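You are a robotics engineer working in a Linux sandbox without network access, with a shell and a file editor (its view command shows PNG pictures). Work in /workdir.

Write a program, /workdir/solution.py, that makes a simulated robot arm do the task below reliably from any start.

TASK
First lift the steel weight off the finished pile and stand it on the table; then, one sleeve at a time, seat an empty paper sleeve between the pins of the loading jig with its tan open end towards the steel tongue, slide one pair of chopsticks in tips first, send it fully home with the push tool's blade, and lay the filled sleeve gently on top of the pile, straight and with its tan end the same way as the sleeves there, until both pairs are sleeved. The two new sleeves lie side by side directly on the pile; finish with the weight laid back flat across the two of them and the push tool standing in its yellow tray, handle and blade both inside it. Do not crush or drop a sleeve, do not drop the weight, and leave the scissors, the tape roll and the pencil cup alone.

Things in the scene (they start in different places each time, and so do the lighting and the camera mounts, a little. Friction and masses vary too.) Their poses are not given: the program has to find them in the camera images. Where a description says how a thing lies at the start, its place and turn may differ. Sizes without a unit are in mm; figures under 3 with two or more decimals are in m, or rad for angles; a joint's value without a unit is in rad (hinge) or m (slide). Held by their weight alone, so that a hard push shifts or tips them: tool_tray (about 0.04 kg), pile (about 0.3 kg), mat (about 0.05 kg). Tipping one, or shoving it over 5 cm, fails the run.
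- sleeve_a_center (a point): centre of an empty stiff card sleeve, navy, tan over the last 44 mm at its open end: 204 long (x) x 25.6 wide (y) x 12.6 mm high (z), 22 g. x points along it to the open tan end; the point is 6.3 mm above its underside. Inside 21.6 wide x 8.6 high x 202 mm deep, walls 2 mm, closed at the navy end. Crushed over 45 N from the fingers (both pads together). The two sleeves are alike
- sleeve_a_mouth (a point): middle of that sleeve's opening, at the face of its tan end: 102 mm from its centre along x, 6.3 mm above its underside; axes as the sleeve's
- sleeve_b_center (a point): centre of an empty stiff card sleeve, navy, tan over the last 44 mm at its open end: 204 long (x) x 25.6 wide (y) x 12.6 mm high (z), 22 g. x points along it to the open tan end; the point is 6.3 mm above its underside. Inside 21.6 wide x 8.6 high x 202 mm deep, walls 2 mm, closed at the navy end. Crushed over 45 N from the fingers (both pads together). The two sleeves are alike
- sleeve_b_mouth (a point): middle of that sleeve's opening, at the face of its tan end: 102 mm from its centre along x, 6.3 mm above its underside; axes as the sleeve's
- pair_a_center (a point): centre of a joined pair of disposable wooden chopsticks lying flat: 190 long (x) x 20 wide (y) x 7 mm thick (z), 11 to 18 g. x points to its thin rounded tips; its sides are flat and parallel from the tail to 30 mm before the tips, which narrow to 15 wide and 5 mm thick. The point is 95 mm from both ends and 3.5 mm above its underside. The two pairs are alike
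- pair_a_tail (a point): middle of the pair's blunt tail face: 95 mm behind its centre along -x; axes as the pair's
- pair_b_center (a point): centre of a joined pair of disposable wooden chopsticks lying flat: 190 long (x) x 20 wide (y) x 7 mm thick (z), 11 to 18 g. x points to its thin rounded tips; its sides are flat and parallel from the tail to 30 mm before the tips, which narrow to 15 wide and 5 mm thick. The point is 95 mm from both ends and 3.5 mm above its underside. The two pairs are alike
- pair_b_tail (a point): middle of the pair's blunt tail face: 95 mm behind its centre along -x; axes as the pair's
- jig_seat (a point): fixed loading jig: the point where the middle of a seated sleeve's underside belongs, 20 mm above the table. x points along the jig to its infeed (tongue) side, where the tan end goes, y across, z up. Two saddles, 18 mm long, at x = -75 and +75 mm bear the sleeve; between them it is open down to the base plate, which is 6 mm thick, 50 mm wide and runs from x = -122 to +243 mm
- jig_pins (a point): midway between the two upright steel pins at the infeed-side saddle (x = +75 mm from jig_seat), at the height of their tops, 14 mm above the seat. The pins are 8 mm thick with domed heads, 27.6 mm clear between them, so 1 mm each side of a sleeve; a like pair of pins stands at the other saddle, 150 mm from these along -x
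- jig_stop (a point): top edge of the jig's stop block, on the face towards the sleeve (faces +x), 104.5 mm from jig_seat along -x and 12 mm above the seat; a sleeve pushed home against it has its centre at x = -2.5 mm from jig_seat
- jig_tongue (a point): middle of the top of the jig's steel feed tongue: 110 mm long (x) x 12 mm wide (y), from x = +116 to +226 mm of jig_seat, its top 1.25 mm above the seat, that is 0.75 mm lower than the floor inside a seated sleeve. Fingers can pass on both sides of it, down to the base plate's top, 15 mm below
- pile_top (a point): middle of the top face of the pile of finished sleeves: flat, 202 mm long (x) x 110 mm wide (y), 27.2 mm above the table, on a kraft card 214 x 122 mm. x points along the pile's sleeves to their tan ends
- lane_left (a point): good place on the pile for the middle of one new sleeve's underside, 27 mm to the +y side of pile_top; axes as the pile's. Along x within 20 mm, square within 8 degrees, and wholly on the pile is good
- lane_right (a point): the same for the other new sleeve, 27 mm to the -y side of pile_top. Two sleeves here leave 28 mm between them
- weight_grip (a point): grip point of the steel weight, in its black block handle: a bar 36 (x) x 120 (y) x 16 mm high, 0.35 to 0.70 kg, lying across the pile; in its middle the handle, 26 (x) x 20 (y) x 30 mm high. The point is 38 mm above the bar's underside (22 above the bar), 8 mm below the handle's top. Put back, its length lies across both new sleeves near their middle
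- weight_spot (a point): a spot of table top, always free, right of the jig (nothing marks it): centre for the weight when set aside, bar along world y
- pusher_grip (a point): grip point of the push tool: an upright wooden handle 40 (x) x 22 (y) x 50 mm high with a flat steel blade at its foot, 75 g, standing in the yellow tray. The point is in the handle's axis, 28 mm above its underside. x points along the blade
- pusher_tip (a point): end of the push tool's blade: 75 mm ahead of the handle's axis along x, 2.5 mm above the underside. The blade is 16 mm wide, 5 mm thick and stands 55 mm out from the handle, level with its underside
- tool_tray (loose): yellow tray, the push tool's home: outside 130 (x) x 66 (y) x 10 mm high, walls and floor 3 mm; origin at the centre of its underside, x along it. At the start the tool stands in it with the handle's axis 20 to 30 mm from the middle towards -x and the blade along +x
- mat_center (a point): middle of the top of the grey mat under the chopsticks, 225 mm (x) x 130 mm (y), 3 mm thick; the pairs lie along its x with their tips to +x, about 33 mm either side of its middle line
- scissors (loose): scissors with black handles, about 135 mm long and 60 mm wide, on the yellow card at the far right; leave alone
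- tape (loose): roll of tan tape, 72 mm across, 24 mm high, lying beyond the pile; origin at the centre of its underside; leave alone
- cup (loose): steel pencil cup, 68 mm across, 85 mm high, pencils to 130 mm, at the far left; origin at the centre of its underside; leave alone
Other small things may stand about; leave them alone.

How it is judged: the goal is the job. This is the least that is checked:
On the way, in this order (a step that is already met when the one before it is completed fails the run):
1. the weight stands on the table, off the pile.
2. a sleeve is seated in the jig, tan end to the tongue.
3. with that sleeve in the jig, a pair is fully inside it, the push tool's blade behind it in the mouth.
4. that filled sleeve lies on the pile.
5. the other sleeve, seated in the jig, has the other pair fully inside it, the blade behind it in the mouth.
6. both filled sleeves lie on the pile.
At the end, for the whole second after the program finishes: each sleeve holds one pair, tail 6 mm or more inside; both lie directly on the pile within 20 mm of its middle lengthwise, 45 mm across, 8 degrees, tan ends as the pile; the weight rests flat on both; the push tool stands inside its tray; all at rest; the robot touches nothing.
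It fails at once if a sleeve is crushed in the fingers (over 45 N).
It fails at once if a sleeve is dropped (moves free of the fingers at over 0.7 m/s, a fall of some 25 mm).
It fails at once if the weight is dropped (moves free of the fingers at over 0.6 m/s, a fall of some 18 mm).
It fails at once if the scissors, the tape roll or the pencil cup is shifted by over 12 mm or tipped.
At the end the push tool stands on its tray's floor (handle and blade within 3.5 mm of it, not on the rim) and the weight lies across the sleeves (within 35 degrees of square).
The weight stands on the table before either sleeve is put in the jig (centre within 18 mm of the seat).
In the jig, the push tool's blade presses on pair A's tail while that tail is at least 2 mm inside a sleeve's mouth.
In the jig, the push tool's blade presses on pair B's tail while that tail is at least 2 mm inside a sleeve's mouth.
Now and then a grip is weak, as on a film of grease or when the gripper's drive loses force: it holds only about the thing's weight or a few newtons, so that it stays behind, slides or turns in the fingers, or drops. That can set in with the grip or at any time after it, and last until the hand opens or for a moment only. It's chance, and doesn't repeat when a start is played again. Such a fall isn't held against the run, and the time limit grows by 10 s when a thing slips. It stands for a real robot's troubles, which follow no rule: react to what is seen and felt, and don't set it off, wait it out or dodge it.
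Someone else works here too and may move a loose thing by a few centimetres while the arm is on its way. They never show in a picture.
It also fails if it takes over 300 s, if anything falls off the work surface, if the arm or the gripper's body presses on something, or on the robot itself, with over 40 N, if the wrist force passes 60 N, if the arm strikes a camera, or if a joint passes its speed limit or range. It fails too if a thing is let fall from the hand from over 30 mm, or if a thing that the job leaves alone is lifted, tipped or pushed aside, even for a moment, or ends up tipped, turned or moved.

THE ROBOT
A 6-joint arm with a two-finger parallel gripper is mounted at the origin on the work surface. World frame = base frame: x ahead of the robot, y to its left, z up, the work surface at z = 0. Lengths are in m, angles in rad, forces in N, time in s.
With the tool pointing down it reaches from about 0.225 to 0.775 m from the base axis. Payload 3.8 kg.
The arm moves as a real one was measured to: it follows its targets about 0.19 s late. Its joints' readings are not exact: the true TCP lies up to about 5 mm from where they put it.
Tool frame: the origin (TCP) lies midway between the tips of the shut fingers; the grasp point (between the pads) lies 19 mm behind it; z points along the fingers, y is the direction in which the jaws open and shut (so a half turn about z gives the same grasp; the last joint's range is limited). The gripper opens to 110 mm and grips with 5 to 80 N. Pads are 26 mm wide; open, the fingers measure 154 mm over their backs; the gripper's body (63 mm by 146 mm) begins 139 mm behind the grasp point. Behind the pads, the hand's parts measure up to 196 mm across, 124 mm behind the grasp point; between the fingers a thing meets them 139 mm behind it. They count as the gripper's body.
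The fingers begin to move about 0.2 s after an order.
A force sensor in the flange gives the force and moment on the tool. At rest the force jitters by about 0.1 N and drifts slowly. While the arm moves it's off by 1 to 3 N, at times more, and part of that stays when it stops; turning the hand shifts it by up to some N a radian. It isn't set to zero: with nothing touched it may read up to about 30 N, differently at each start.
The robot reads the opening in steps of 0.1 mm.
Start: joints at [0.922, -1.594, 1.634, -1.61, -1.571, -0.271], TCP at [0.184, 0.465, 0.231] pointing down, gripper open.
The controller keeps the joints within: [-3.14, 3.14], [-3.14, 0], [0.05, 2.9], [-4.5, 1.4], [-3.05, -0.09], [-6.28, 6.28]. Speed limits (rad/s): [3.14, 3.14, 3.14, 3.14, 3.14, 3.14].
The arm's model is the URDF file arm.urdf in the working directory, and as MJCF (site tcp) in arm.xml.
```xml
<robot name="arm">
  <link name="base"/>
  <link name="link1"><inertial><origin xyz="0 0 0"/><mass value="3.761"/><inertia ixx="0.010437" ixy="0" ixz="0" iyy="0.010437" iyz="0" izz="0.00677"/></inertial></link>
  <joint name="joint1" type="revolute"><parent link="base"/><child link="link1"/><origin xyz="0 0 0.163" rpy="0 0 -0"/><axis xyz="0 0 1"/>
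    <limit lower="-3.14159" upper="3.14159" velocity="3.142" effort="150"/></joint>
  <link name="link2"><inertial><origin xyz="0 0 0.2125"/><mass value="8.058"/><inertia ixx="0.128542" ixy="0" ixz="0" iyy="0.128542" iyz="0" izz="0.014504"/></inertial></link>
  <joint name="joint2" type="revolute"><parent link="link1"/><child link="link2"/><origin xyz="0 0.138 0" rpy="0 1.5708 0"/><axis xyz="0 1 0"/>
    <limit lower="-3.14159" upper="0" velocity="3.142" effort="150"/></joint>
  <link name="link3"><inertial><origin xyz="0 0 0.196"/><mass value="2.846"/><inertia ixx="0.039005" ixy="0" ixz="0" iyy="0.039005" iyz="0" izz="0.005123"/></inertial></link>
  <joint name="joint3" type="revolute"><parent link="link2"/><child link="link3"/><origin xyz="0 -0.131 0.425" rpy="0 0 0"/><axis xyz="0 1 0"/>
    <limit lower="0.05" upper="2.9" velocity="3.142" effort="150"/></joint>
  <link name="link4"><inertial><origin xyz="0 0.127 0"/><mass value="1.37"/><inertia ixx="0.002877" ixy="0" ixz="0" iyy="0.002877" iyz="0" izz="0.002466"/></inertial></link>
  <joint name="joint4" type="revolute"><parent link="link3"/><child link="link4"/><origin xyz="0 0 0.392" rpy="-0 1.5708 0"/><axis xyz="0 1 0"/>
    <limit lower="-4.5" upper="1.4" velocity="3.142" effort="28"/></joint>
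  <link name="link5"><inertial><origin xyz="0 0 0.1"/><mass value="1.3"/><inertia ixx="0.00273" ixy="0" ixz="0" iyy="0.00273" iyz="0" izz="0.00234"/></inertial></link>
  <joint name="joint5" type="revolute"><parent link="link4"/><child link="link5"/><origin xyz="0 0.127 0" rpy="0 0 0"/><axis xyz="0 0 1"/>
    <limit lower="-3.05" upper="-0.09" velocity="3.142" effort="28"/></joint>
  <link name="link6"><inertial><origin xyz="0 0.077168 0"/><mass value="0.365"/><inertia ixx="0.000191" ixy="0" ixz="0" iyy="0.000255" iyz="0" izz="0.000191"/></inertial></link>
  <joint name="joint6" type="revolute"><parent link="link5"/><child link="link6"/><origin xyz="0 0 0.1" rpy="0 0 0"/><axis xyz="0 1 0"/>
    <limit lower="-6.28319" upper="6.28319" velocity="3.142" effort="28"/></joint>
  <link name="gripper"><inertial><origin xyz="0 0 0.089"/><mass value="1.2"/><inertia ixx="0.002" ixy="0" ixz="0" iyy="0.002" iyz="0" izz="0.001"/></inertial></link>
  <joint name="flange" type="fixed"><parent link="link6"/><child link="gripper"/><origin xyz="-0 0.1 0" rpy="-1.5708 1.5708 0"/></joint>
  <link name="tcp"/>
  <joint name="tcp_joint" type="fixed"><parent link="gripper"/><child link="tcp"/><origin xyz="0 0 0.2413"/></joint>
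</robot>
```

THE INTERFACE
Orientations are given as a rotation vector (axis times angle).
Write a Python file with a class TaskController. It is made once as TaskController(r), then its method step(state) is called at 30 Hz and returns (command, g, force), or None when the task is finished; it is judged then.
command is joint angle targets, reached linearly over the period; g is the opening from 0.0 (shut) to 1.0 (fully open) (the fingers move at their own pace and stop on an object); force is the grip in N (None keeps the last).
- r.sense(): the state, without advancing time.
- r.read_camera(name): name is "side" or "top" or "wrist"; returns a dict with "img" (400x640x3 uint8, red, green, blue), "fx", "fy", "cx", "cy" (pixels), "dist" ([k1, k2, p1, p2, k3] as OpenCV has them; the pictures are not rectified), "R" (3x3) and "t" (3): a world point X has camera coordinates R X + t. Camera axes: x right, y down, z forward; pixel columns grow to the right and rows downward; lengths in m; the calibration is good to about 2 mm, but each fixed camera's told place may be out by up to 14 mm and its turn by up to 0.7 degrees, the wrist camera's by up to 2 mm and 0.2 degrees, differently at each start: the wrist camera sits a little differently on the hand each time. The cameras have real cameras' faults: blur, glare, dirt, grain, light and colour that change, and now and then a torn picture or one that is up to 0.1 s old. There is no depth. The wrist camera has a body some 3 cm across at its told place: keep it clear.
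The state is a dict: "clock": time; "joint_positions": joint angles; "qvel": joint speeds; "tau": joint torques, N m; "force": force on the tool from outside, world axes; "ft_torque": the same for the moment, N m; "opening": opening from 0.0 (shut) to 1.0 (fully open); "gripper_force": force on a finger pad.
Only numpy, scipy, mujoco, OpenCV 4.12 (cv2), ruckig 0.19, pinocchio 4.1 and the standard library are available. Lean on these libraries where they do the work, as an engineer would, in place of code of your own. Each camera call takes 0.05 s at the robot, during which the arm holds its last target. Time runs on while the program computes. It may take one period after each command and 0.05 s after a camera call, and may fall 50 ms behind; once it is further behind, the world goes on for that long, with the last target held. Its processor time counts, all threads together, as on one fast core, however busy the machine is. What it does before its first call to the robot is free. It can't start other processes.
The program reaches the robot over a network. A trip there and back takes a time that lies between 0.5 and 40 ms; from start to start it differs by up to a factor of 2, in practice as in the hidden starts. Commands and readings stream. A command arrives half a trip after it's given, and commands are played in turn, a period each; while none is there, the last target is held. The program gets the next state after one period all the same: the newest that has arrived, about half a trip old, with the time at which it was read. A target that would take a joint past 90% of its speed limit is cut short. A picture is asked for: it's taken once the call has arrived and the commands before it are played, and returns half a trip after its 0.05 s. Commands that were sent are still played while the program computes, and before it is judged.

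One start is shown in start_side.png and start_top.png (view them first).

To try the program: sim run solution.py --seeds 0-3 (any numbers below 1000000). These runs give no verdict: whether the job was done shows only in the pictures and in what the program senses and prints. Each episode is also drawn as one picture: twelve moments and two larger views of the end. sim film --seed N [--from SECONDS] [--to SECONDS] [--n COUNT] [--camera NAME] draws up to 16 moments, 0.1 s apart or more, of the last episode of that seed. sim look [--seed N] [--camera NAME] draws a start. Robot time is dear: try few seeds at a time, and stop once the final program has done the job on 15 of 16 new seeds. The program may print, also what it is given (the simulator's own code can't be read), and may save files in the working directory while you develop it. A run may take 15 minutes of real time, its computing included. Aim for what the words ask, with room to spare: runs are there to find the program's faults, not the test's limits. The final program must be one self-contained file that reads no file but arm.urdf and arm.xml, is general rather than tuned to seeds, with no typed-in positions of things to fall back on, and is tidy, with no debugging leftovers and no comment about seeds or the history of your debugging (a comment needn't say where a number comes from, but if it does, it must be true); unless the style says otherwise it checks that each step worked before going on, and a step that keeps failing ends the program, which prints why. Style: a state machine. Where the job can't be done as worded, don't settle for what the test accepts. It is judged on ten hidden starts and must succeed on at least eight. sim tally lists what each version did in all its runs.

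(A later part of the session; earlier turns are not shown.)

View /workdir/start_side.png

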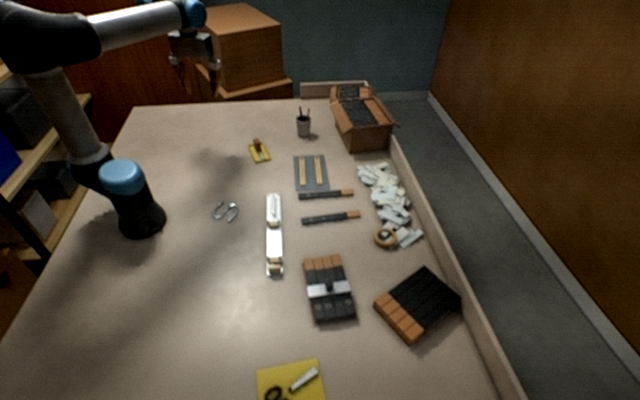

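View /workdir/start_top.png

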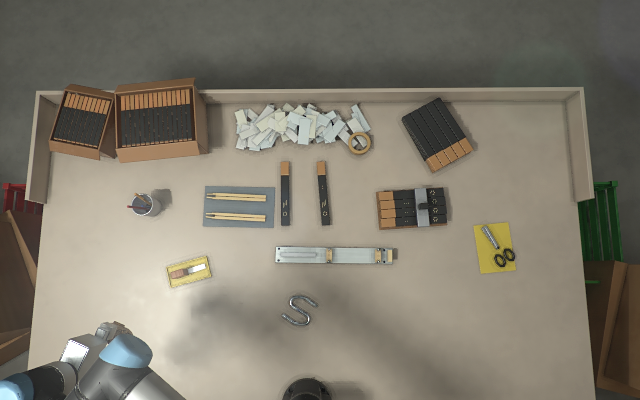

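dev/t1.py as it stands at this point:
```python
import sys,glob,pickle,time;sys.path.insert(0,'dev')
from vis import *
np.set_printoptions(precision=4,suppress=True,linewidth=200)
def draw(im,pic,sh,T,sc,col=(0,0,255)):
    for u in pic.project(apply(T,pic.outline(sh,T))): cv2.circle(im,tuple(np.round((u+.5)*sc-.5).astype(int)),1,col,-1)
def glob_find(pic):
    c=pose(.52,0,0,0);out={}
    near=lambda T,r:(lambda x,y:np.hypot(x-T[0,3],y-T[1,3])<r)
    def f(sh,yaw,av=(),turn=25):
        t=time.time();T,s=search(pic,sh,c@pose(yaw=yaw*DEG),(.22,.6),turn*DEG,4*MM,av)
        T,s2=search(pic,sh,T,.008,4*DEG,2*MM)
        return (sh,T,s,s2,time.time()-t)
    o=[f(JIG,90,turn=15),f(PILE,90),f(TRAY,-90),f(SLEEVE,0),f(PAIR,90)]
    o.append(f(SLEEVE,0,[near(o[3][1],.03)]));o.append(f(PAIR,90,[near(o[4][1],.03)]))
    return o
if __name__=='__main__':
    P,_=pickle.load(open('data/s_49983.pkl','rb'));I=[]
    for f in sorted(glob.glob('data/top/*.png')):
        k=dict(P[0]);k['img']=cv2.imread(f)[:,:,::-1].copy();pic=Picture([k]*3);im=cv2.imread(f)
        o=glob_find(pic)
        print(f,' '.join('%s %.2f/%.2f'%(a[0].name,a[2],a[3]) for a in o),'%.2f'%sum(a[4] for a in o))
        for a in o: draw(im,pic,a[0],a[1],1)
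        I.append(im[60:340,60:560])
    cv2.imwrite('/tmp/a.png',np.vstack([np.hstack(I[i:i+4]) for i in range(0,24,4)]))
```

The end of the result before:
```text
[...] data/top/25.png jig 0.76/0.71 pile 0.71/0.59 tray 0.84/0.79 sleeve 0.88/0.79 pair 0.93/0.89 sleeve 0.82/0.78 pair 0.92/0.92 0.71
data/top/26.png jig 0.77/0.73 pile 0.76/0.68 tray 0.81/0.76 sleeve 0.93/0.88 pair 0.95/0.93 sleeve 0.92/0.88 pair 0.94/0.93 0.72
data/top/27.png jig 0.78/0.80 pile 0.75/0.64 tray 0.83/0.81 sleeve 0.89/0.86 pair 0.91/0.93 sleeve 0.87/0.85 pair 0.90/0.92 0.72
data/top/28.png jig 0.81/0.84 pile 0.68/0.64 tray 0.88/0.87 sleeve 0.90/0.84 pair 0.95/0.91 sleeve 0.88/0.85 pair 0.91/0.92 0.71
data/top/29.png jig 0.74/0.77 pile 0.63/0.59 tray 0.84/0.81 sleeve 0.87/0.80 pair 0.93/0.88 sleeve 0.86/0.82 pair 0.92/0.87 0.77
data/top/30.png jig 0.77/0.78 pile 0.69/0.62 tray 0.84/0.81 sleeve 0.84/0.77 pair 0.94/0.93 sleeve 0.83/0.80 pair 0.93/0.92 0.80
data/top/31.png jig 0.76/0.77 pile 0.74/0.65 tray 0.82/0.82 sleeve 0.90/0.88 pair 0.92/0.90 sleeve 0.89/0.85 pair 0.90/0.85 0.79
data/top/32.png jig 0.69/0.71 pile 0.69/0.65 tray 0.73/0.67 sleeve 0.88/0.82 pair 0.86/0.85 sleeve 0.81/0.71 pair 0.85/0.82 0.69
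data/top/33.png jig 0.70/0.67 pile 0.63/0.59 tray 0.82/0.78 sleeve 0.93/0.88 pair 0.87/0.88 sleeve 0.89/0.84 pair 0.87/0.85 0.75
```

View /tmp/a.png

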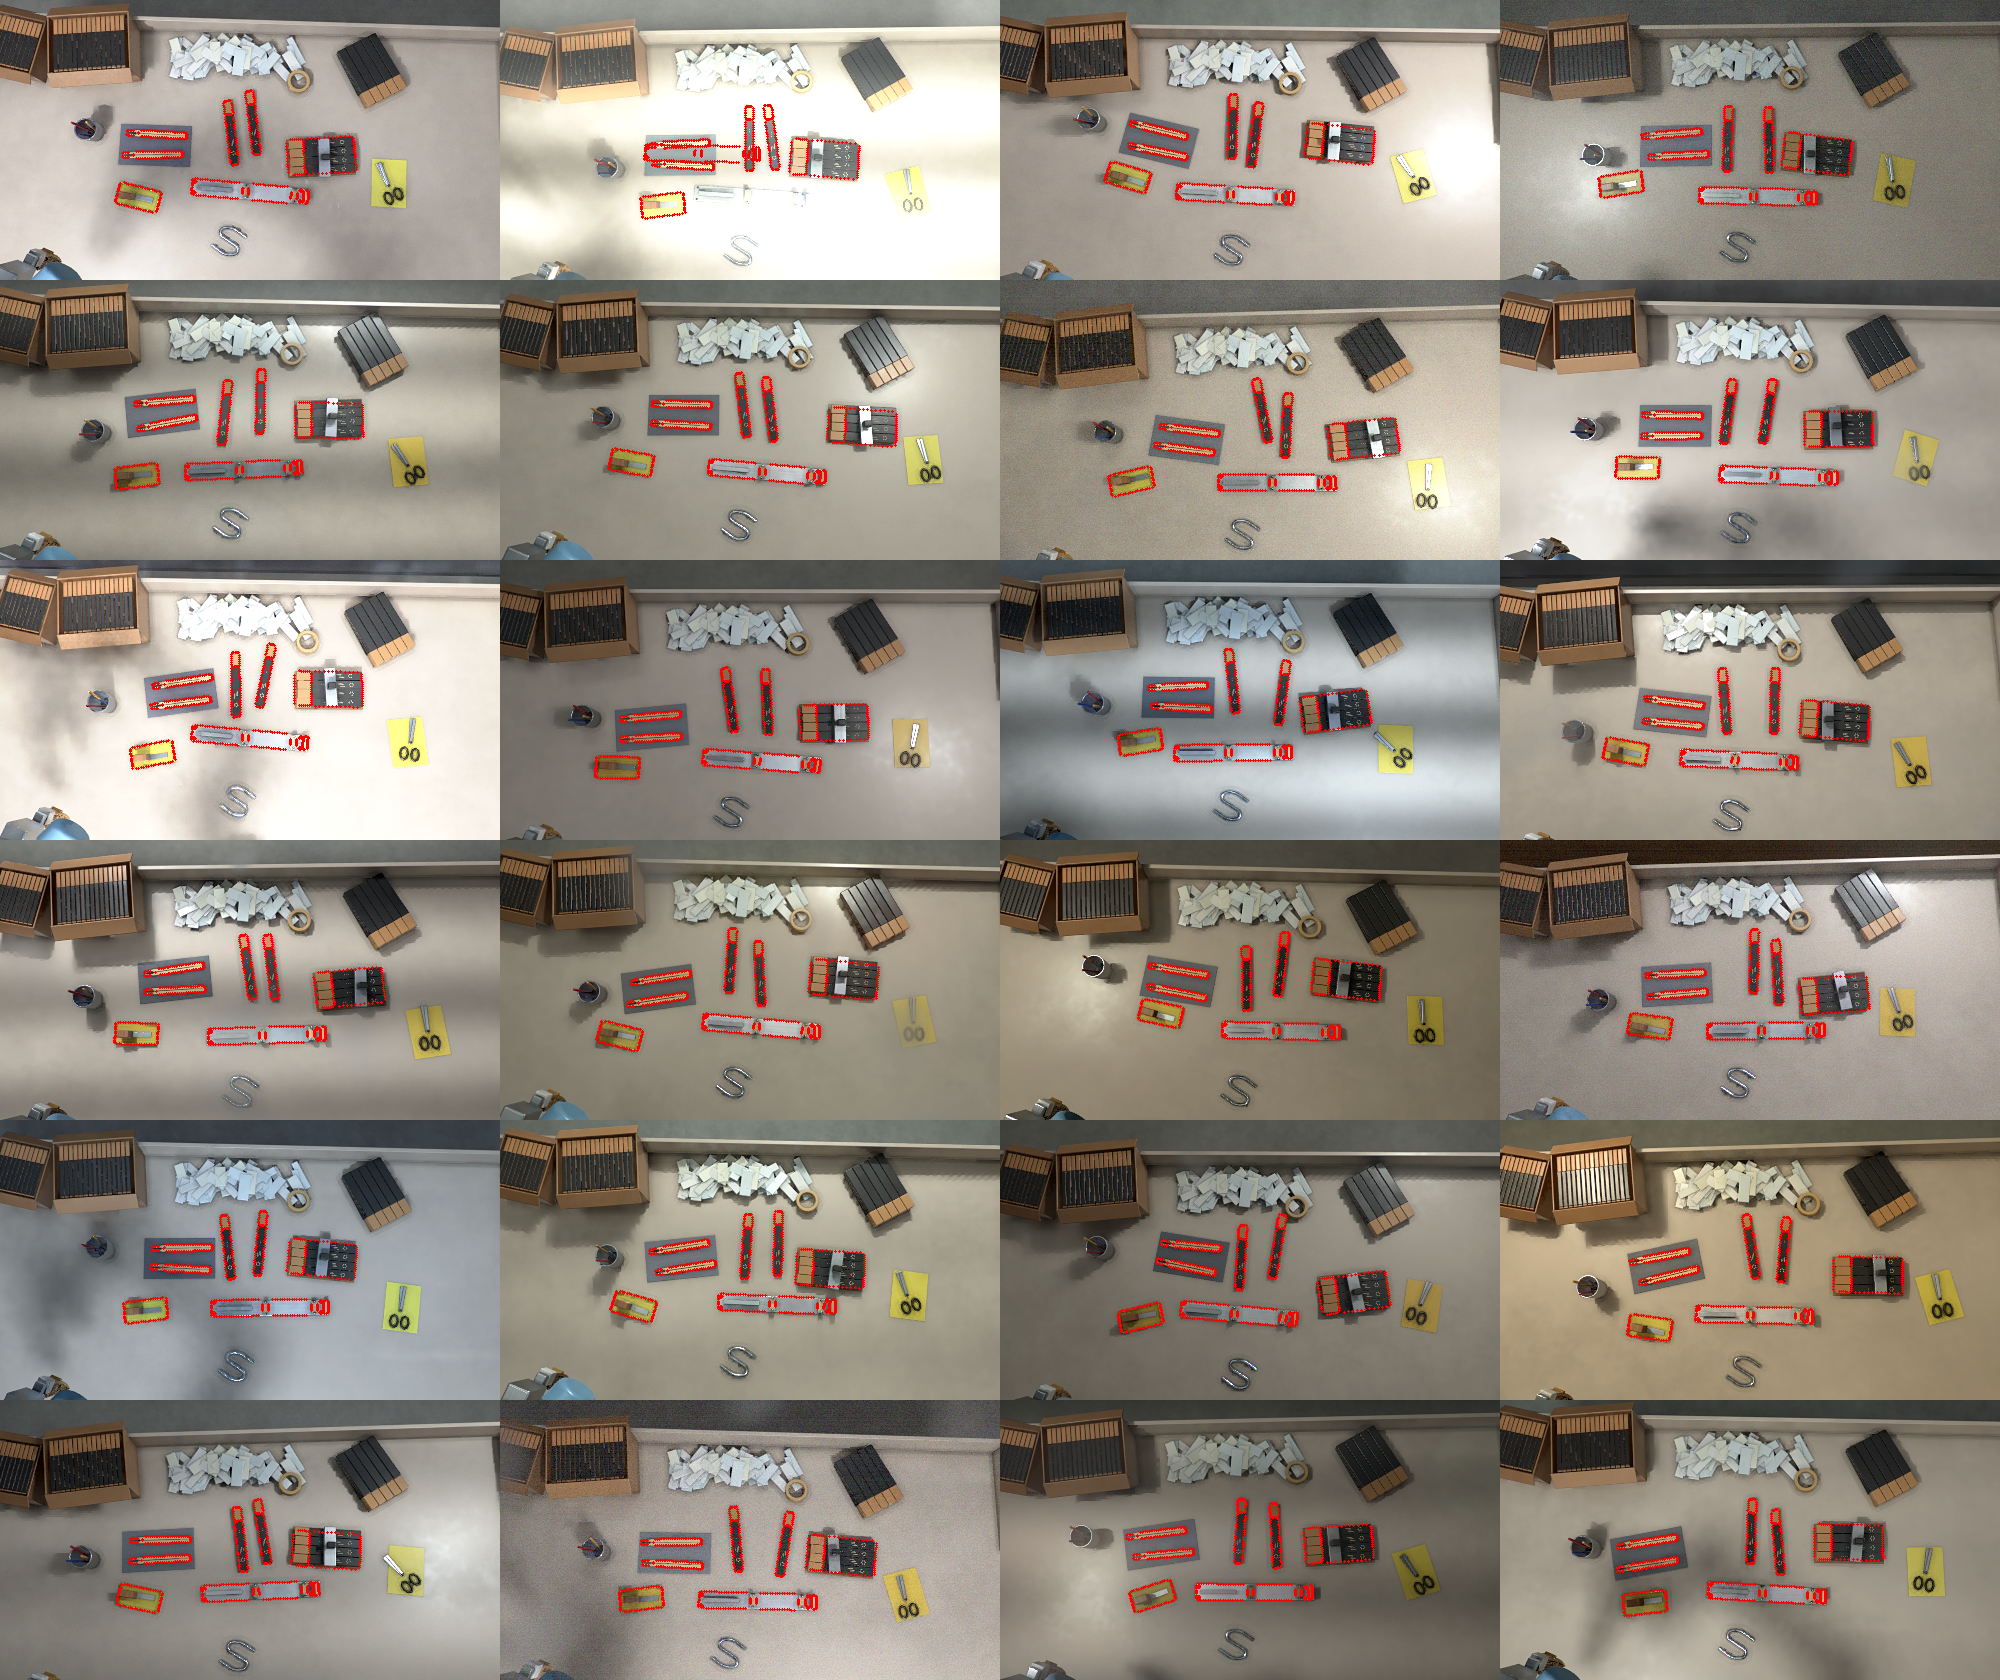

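```bash
cd /workdir; cat > dev/t2.py <<'E'
from t1 import *
def hand(pic,k):
    H=np.eye(4);H[:3,:3]=k['Rt'];H[:3,3]=k['p'];g=k['open']*55
    for s in(-1,1):
        pic.hide(apply(H,MM*np.array([[x,s*(g+y),z] for x in(-13,13) for y,z in((0,0),(2,0),(0,-120),(30,-100),(36,-120))])))
        pic.hide(apply(H,MM*np.array([[x,s*(g+y),z] for x in(-16,16) for y,z in((8,-130),(45,-130))])))
    pic.hidden[282:]=1
def ortho(pic,T,z,x0,x1,y0,y1,res=.33):
    X,Y=np.meshgrid(np.arange(x0,x1,res),np.arange(y0,y1,res));u=pic.project(apply(T,MM*np.stack([X,Y,X*0+z],-1))).astype(np.float32)
    im=cv2.remap(pic.image,u,None,cv2.INTER_CUBIC).astype(np.float32);im=(im/np.percentile(pic.image,90)*.9).clip(0,1)**.7*255
    return im.astype(np.uint8)[:,:,::-1].copy()
O=[];M=[]
for f in sorted(glob.glob('data/s_*.pkl')):
    P,L=pickle.load(open(f,'rb'));top=Picture(P[:3]);o=glob_find(top)
    W=[k for k in P if k['name']=='wrist'][1::2];pics=[]
    for k in W:
        p=Picture([k]*3);hand(p,k);pics.append(p)
    ims=[cv2.resize(((p.image/np.percentile(p.image,95)).clip(0,1)**.7*255).astype(np.uint8)[:,:,::-1],None,fx=2,fy=2,interpolation=cv2.INTER_CUBIC) for p in pics]
    print(f)
    jobs=[(JIG,o[0][1],[2,4,5]),(PILE,o[1][1],[2,3]),(WEIGHT,o[1][1]@pose(z=.0272),[2,3,4]),(TRAY,o[2][1],[0,1]),(TOOL,o[2][1]@pose(-.025,0,.003),[0,1]),(SLEEVE,o[3][1],[2,4,5]),(SLEEVE,o[5][1],[2,4,5]),(PAIR,o[4][1]@pose(z=.003),[1,2]),(PAIR,o[6][1]@pose(z=.003),[1,2])]
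    for sh,T0,idx in jobs:
        for i in idx:
            t=time.time();T,s=search(pics[i],sh,T0,.04,12*DEG);t1=time.time();T,q=refine([pics[i]],sh,T,UPRIGHT)
            print('  %-9s v%d %.2f %.2f'%(sh.name,i,s,q),(T[:3,3]*1e3).round(1),'%.2f'%(yaw_of(T)/DEG),'%.3f %.3f'%(t1-t,time.time()-t1))
            draw(ims[i],pics[i],sh,T,2)
            if sh is JIG and i==2: O.append(np.vstack([ortho(pics[i],T,z,-140,260,-35,35,.25) for z in (6,)]));O.append(ortho(pics[4],refine([pics[4]],sh,search(pics[4],sh,T,.01,.03)[0],UPRIGHT)[0],32,-140,260,-35,35,.25))
    ims[2][cv2.resize(pics[2].hidden,None,fx=2,fy=2)>0]//=2
    M.append(np.hstack([ims[2][:600,100:1280],ims[1][:600,300:800],ims[3][200:600+200,500:800]]))
cv2.imwrite('/tmp/a.png',np.vstack(M))
im=np.vstack(O)
for x in range(-140,260,10): im[:: 4,(x+140)*4]=(255,0,0) if x%50 else (0,0,255)
cv2.imwrite('/tmp/b.png',im)
E
OPENBLAS_NUM_THREADS=1 python3 dev/t2.py
```

View /tmp/a.png

View /tmp/b.png

```text
data/s_18563.pkl
  jig       v2 0.82 0.68 [446.1 -22.6  -0.1] 93.72 0.021 0.005
  jig       v4 0.69 0.94 [449.7 -21.9  -1.9] 94.41 0.022 0.004
  jig       v5 0.88 0.79 [447.9 -22.8   3.8] 94.17 0.021 0.005
  pile      v2 0.76 0.57 [ 598.9 -255.9    4.8] 88.59 0.007 0.003
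  pile      v3 0.81 0.70 [ 606.5 -255.9    1.9] 90.80 0.007 0.003
  weight    v2 0.75 0.76 [ 614.9 -259.9   23.9] 88.91 0.003 0.002
  weight    v3 0.83 0.77 [ 614.3 -249.3   25.8] 89.15 0.003 0.002
  weight    v4 0.60 0.77 [ 618.4 -256.1   24.4] 88.09 0.003 0.002
  tray      v0 0.91 0.61 [484.8 383.5   1.7] -105.59 0.003 0.002
  tray      v1 0.86 0.75 [482.8 381.5   6.1] -104.19 0.003 0.002
  push tool v0 0.63 0.89 [488.9 406.1   3.7] -105.05 0.004 0.002
  push tool v1 0.82 0.84 [487.3 407.6   2.7] -105.58 0.004 0.002
  sleeve    v2 0.99 0.90 [647.8 -68.2   2. ] -0.74 0.006 0.003
  sleeve    v4 0.95 0.91 [649.1 -67.5   5. ] -0.71 0.006 0.003
  sleeve    v5 0.90 0.79 [647.7 -67.3   6.2] -0.88 0.005 0.003
  sleeve    v2 0.78 0.72 [628.8   5.    0.7] -4.79 0.006 0.003
  sleeve    v4 0.89 0.92 [636.7   7.   -0.6] -4.19 0.006 0.003
  sleeve    v5 0.94 0.96 [629.7   4.7   5.6] -4.56 0.005 0.003
  pair      v1 0.87 0.76 [619.5 261.9   5. ] 90.77 0.005 0.003
  pair      v2 0.86 0.62 [621.1 262.2   6.1] 89.86 0.005 0.003
  pair      v1 0.87 0.83 [552.8 262.8   6.6] 94.65 0.005 0.003
  pair      v2 0.86 0.65 [552.8 262.8   7.2] 94.57 0.005 0.003
data/s_48417.pkl
  jig       v2 0.73 0.79 [456.9 -76.2   3. ] 85.30 0.021 0.005
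  jig       v4 0.67 0.69 [458.5 -77.8   4.9] 85.98 0.023 0.005
  jig       v5 0.73 0.74 [457.6 -78.    1.8] 85.99 0.023 0.005
  pile      v2 0.79 0.69 [ 591.1 -238.7    4.7] 93.01 0.007 0.003
  pile      v3 0.32 0.63 [ 591.4 -248.4    1.9] 93.40 0.007 0.003
  weight    v2 0.78 0.90 [ 587.4 -239.8   27.4] 86.03 0.003 0.002
  weight    v3 0.91 1.00 [ 585.2 -233.6   25.8] 86.18 0.003 0.002
  weight    v4 0.81 0.75 [ 588.9 -239.7   25.5] 85.71 0.003 0.002
  tray      v0 0.74 0.93 [452.1 261.7  -6.7] -89.65 0.003 0.003
  tray      v1 0.81 1.00 [445.1 267.9  -6. ] -90.31 0.003 0.002
  push tool v0 0.26 0.13 [458.5 286.    2.9] -92.29 0.004 0.002
  push tool v1 0.71 0.91 [452.9 288.4   4.9] -89.32 0.004 0.002
  sleeve    v2 0.65 1.00 [661.1 -89.1   0.1] -1.55 0.006 0.003
  sleeve    v4 0.76 0.90 [661.7 -87.8   2.5] -1.41 0.006 0.003
  sleeve    v5 0.85 0.93 [660.1 -88.5   5.7] -1.63 0.005 0.003
  sleeve    v2 0.45 0.68 [656.1 -10.1   0.4] -10.00 0.005 0.003
  sleeve    v4 0.89 1.00 [664.7  -4.1  -0.9] -5.81 0.006 0.003
  sleeve    v5 0.82 0.91 [655.3  -6.7   6.5] -6.25 0.005 0.003
  pair      v1 0.78 0.66 [618.7 309.5  10.3] 94.63 0.005 0.003
  pair      v2 0.80 0.68 [618.9 310.    8.7] 95.37 0.005 0.003
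  pair      v1 0.74 0.61 [556.  312.6  10.9] 91.94 0.005 0.003
  pair      v2 0.84 0.73 [555.7 316.6   5.1] 89.04 0.005 0.003
data/s_49983.pkl
  jig       v2 0.83 0.65 [447.2 -79.8   2.1] 90.94 0.022 0.005
  jig       v4 0.84 0.71 [448.8 -81.6   5.2] 90.74 0.023 0.005
  jig       v5 0.85 0.79 [448.7 -81.9   2.2] 90.97 0.023 0.005
  pile      v2 0.76 0.58 [ 587.5 -283.1    3.9] 85.15 0.007 0.003
  pile      v3 0.66 0.74 [ 586.7 -289.5    9.8] 85.42 0.007 0.003
  weight    v2 0.83 0.77 [ 593.6 -273.    26.8] 85.44 0.003 0.003
  weight    v3 0.83 1.00 [ 595.7 -266.5   25.9] 86.51 0.003 0.002
  weight    v4 0.71 0.77 [ 598.1 -273.3   24.6] 85.46 0.004 0.002
  tray      v0 0.95 0.59 [473.5 333.4   0.3] -95.97 0.003 0.003
  tray      v1 0.92 0.91 [476.6 333.1   5.4] -96.86 0.003 0.003
  push tool v0 0.63 0.70 [479.7 355.    2.3] -88.79 0.004 0.003
  push tool v1 0.79 0.86 [478.6 356.3  -0.3] -93.46 0.004 0.003
  sleeve    v2 0.82 0.75 [628.1 -19.9  -0.2] 8.80 0.006 0.003
  sleeve    v4 0.75 0.91 [634.7 -12.5   0.6] 9.56 0.006 0.003
  sleeve    v5 0.92 0.73 [628.4 -17.6   6.6] 9.63 0.006 0.003
  sleeve    v2 0.79 0.94 [620.5  66.5   3. ] -3.69 0.006 0.003
  sleeve    v4 0.34 0.89 [635.  -12.3   0.3] 9.57 0.006 0.003
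  sleeve    v5 0.82 0.81 [626.9  63.5   5.1] -3.99 0.006 0.003
  pair      v1 0.88 0.74 [582.  262.6   7.1] 102.16 0.005 0.003
  pair      v2 0.91 0.72 [581.3 269.6   2.7] 102.57 0.005 0.003
  pair      v1 0.84 0.77 [647.5 274.2   4.5] 98.23 0.005 0.003
  pair      v2 0.89 0.62 [647.5 275.2   4.1] 98.16 0.005 0.003
data/s_61890.pkl
  jig       v2 0.75 0.81 [ 445.4 -140.8    2.7] 86.02 0.022 0.004
  jig       v4 0.68 0.78 [ 447.6 -141.1    5.3] 85.98 0.023 0.005
  jig       v5 0.73 0.91 [ 446.5 -142.    -9.3] 86.09 0.023 0.005
  pile      v2 0.82 0.65 [ 562.6 -290.5    4.7] 84.27 0.007 0.003
  pile      v3 0.44 0.67 [ 563.3 -296.8    7.9] 83.97 0.007 0.003
  weight    v2 0.74 0.85 [ 561.6 -303.6   30.8] 78.50 0.003 0.002
  weight    v3 0.75 1.00 [ 559.2 -302.4   24.7] 79.45 0.003 0.002
  weight    v4 0.97 0.97 [ 561.4 -308.3   25.3] 78.63 0.004 0.003
  tray      v0 0.78 0.96 [425.9 272.7 -10.5] -89.37 0.004 0.003
  tray      v1 0.90 0.97 [423.9 277.    4.9] -89.48 0.003 0.003
  push tool v0 0.73 0.95 [426.6 300.5   1.1] -84.57 0.004 0.003
  push tool v1 0.73 0.83 [425.4 302.9   0.8] -85.90 0.004 0.003
  sleeve    v2 0.69 0.93 [634.2 -53.3   2.8] -6.15 0.008 0.003
  sleeve    v4 0.78 0.84 [634.6 -54.    2.7] -6.12 0.006 0.003
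  sleeve    v5 0.79 0.91 [633.3 -54.9   3.6] -6.47 0.006 0.003
  sleeve    v2 0.24 0.57 [669.2  51.8   0.1] 2.54 0.005 0.003
  sleeve    v4 0.30 0.29 [683.9  51.5   0. ] 2.93 0.006 0.003
  sleeve    v5 0.62 0.83 [667.5  48.9   3.8] 2.40 0.006 0.003
  pair      v1 0.81 0.68 [568.5 271.2   7.1] 92.63 0.005 0.003
  pair      v2 0.81 0.54 [567.4 274.1   7.5] 95.17 0.005 0.003
  pair      v1 0.79 0.65 [632.1 296.    6.8] 88.70 0.005 0.003
  pair      v2 0.80 0.68 [630.9 298.2   7.7] 91.64 0.005 0.003
```

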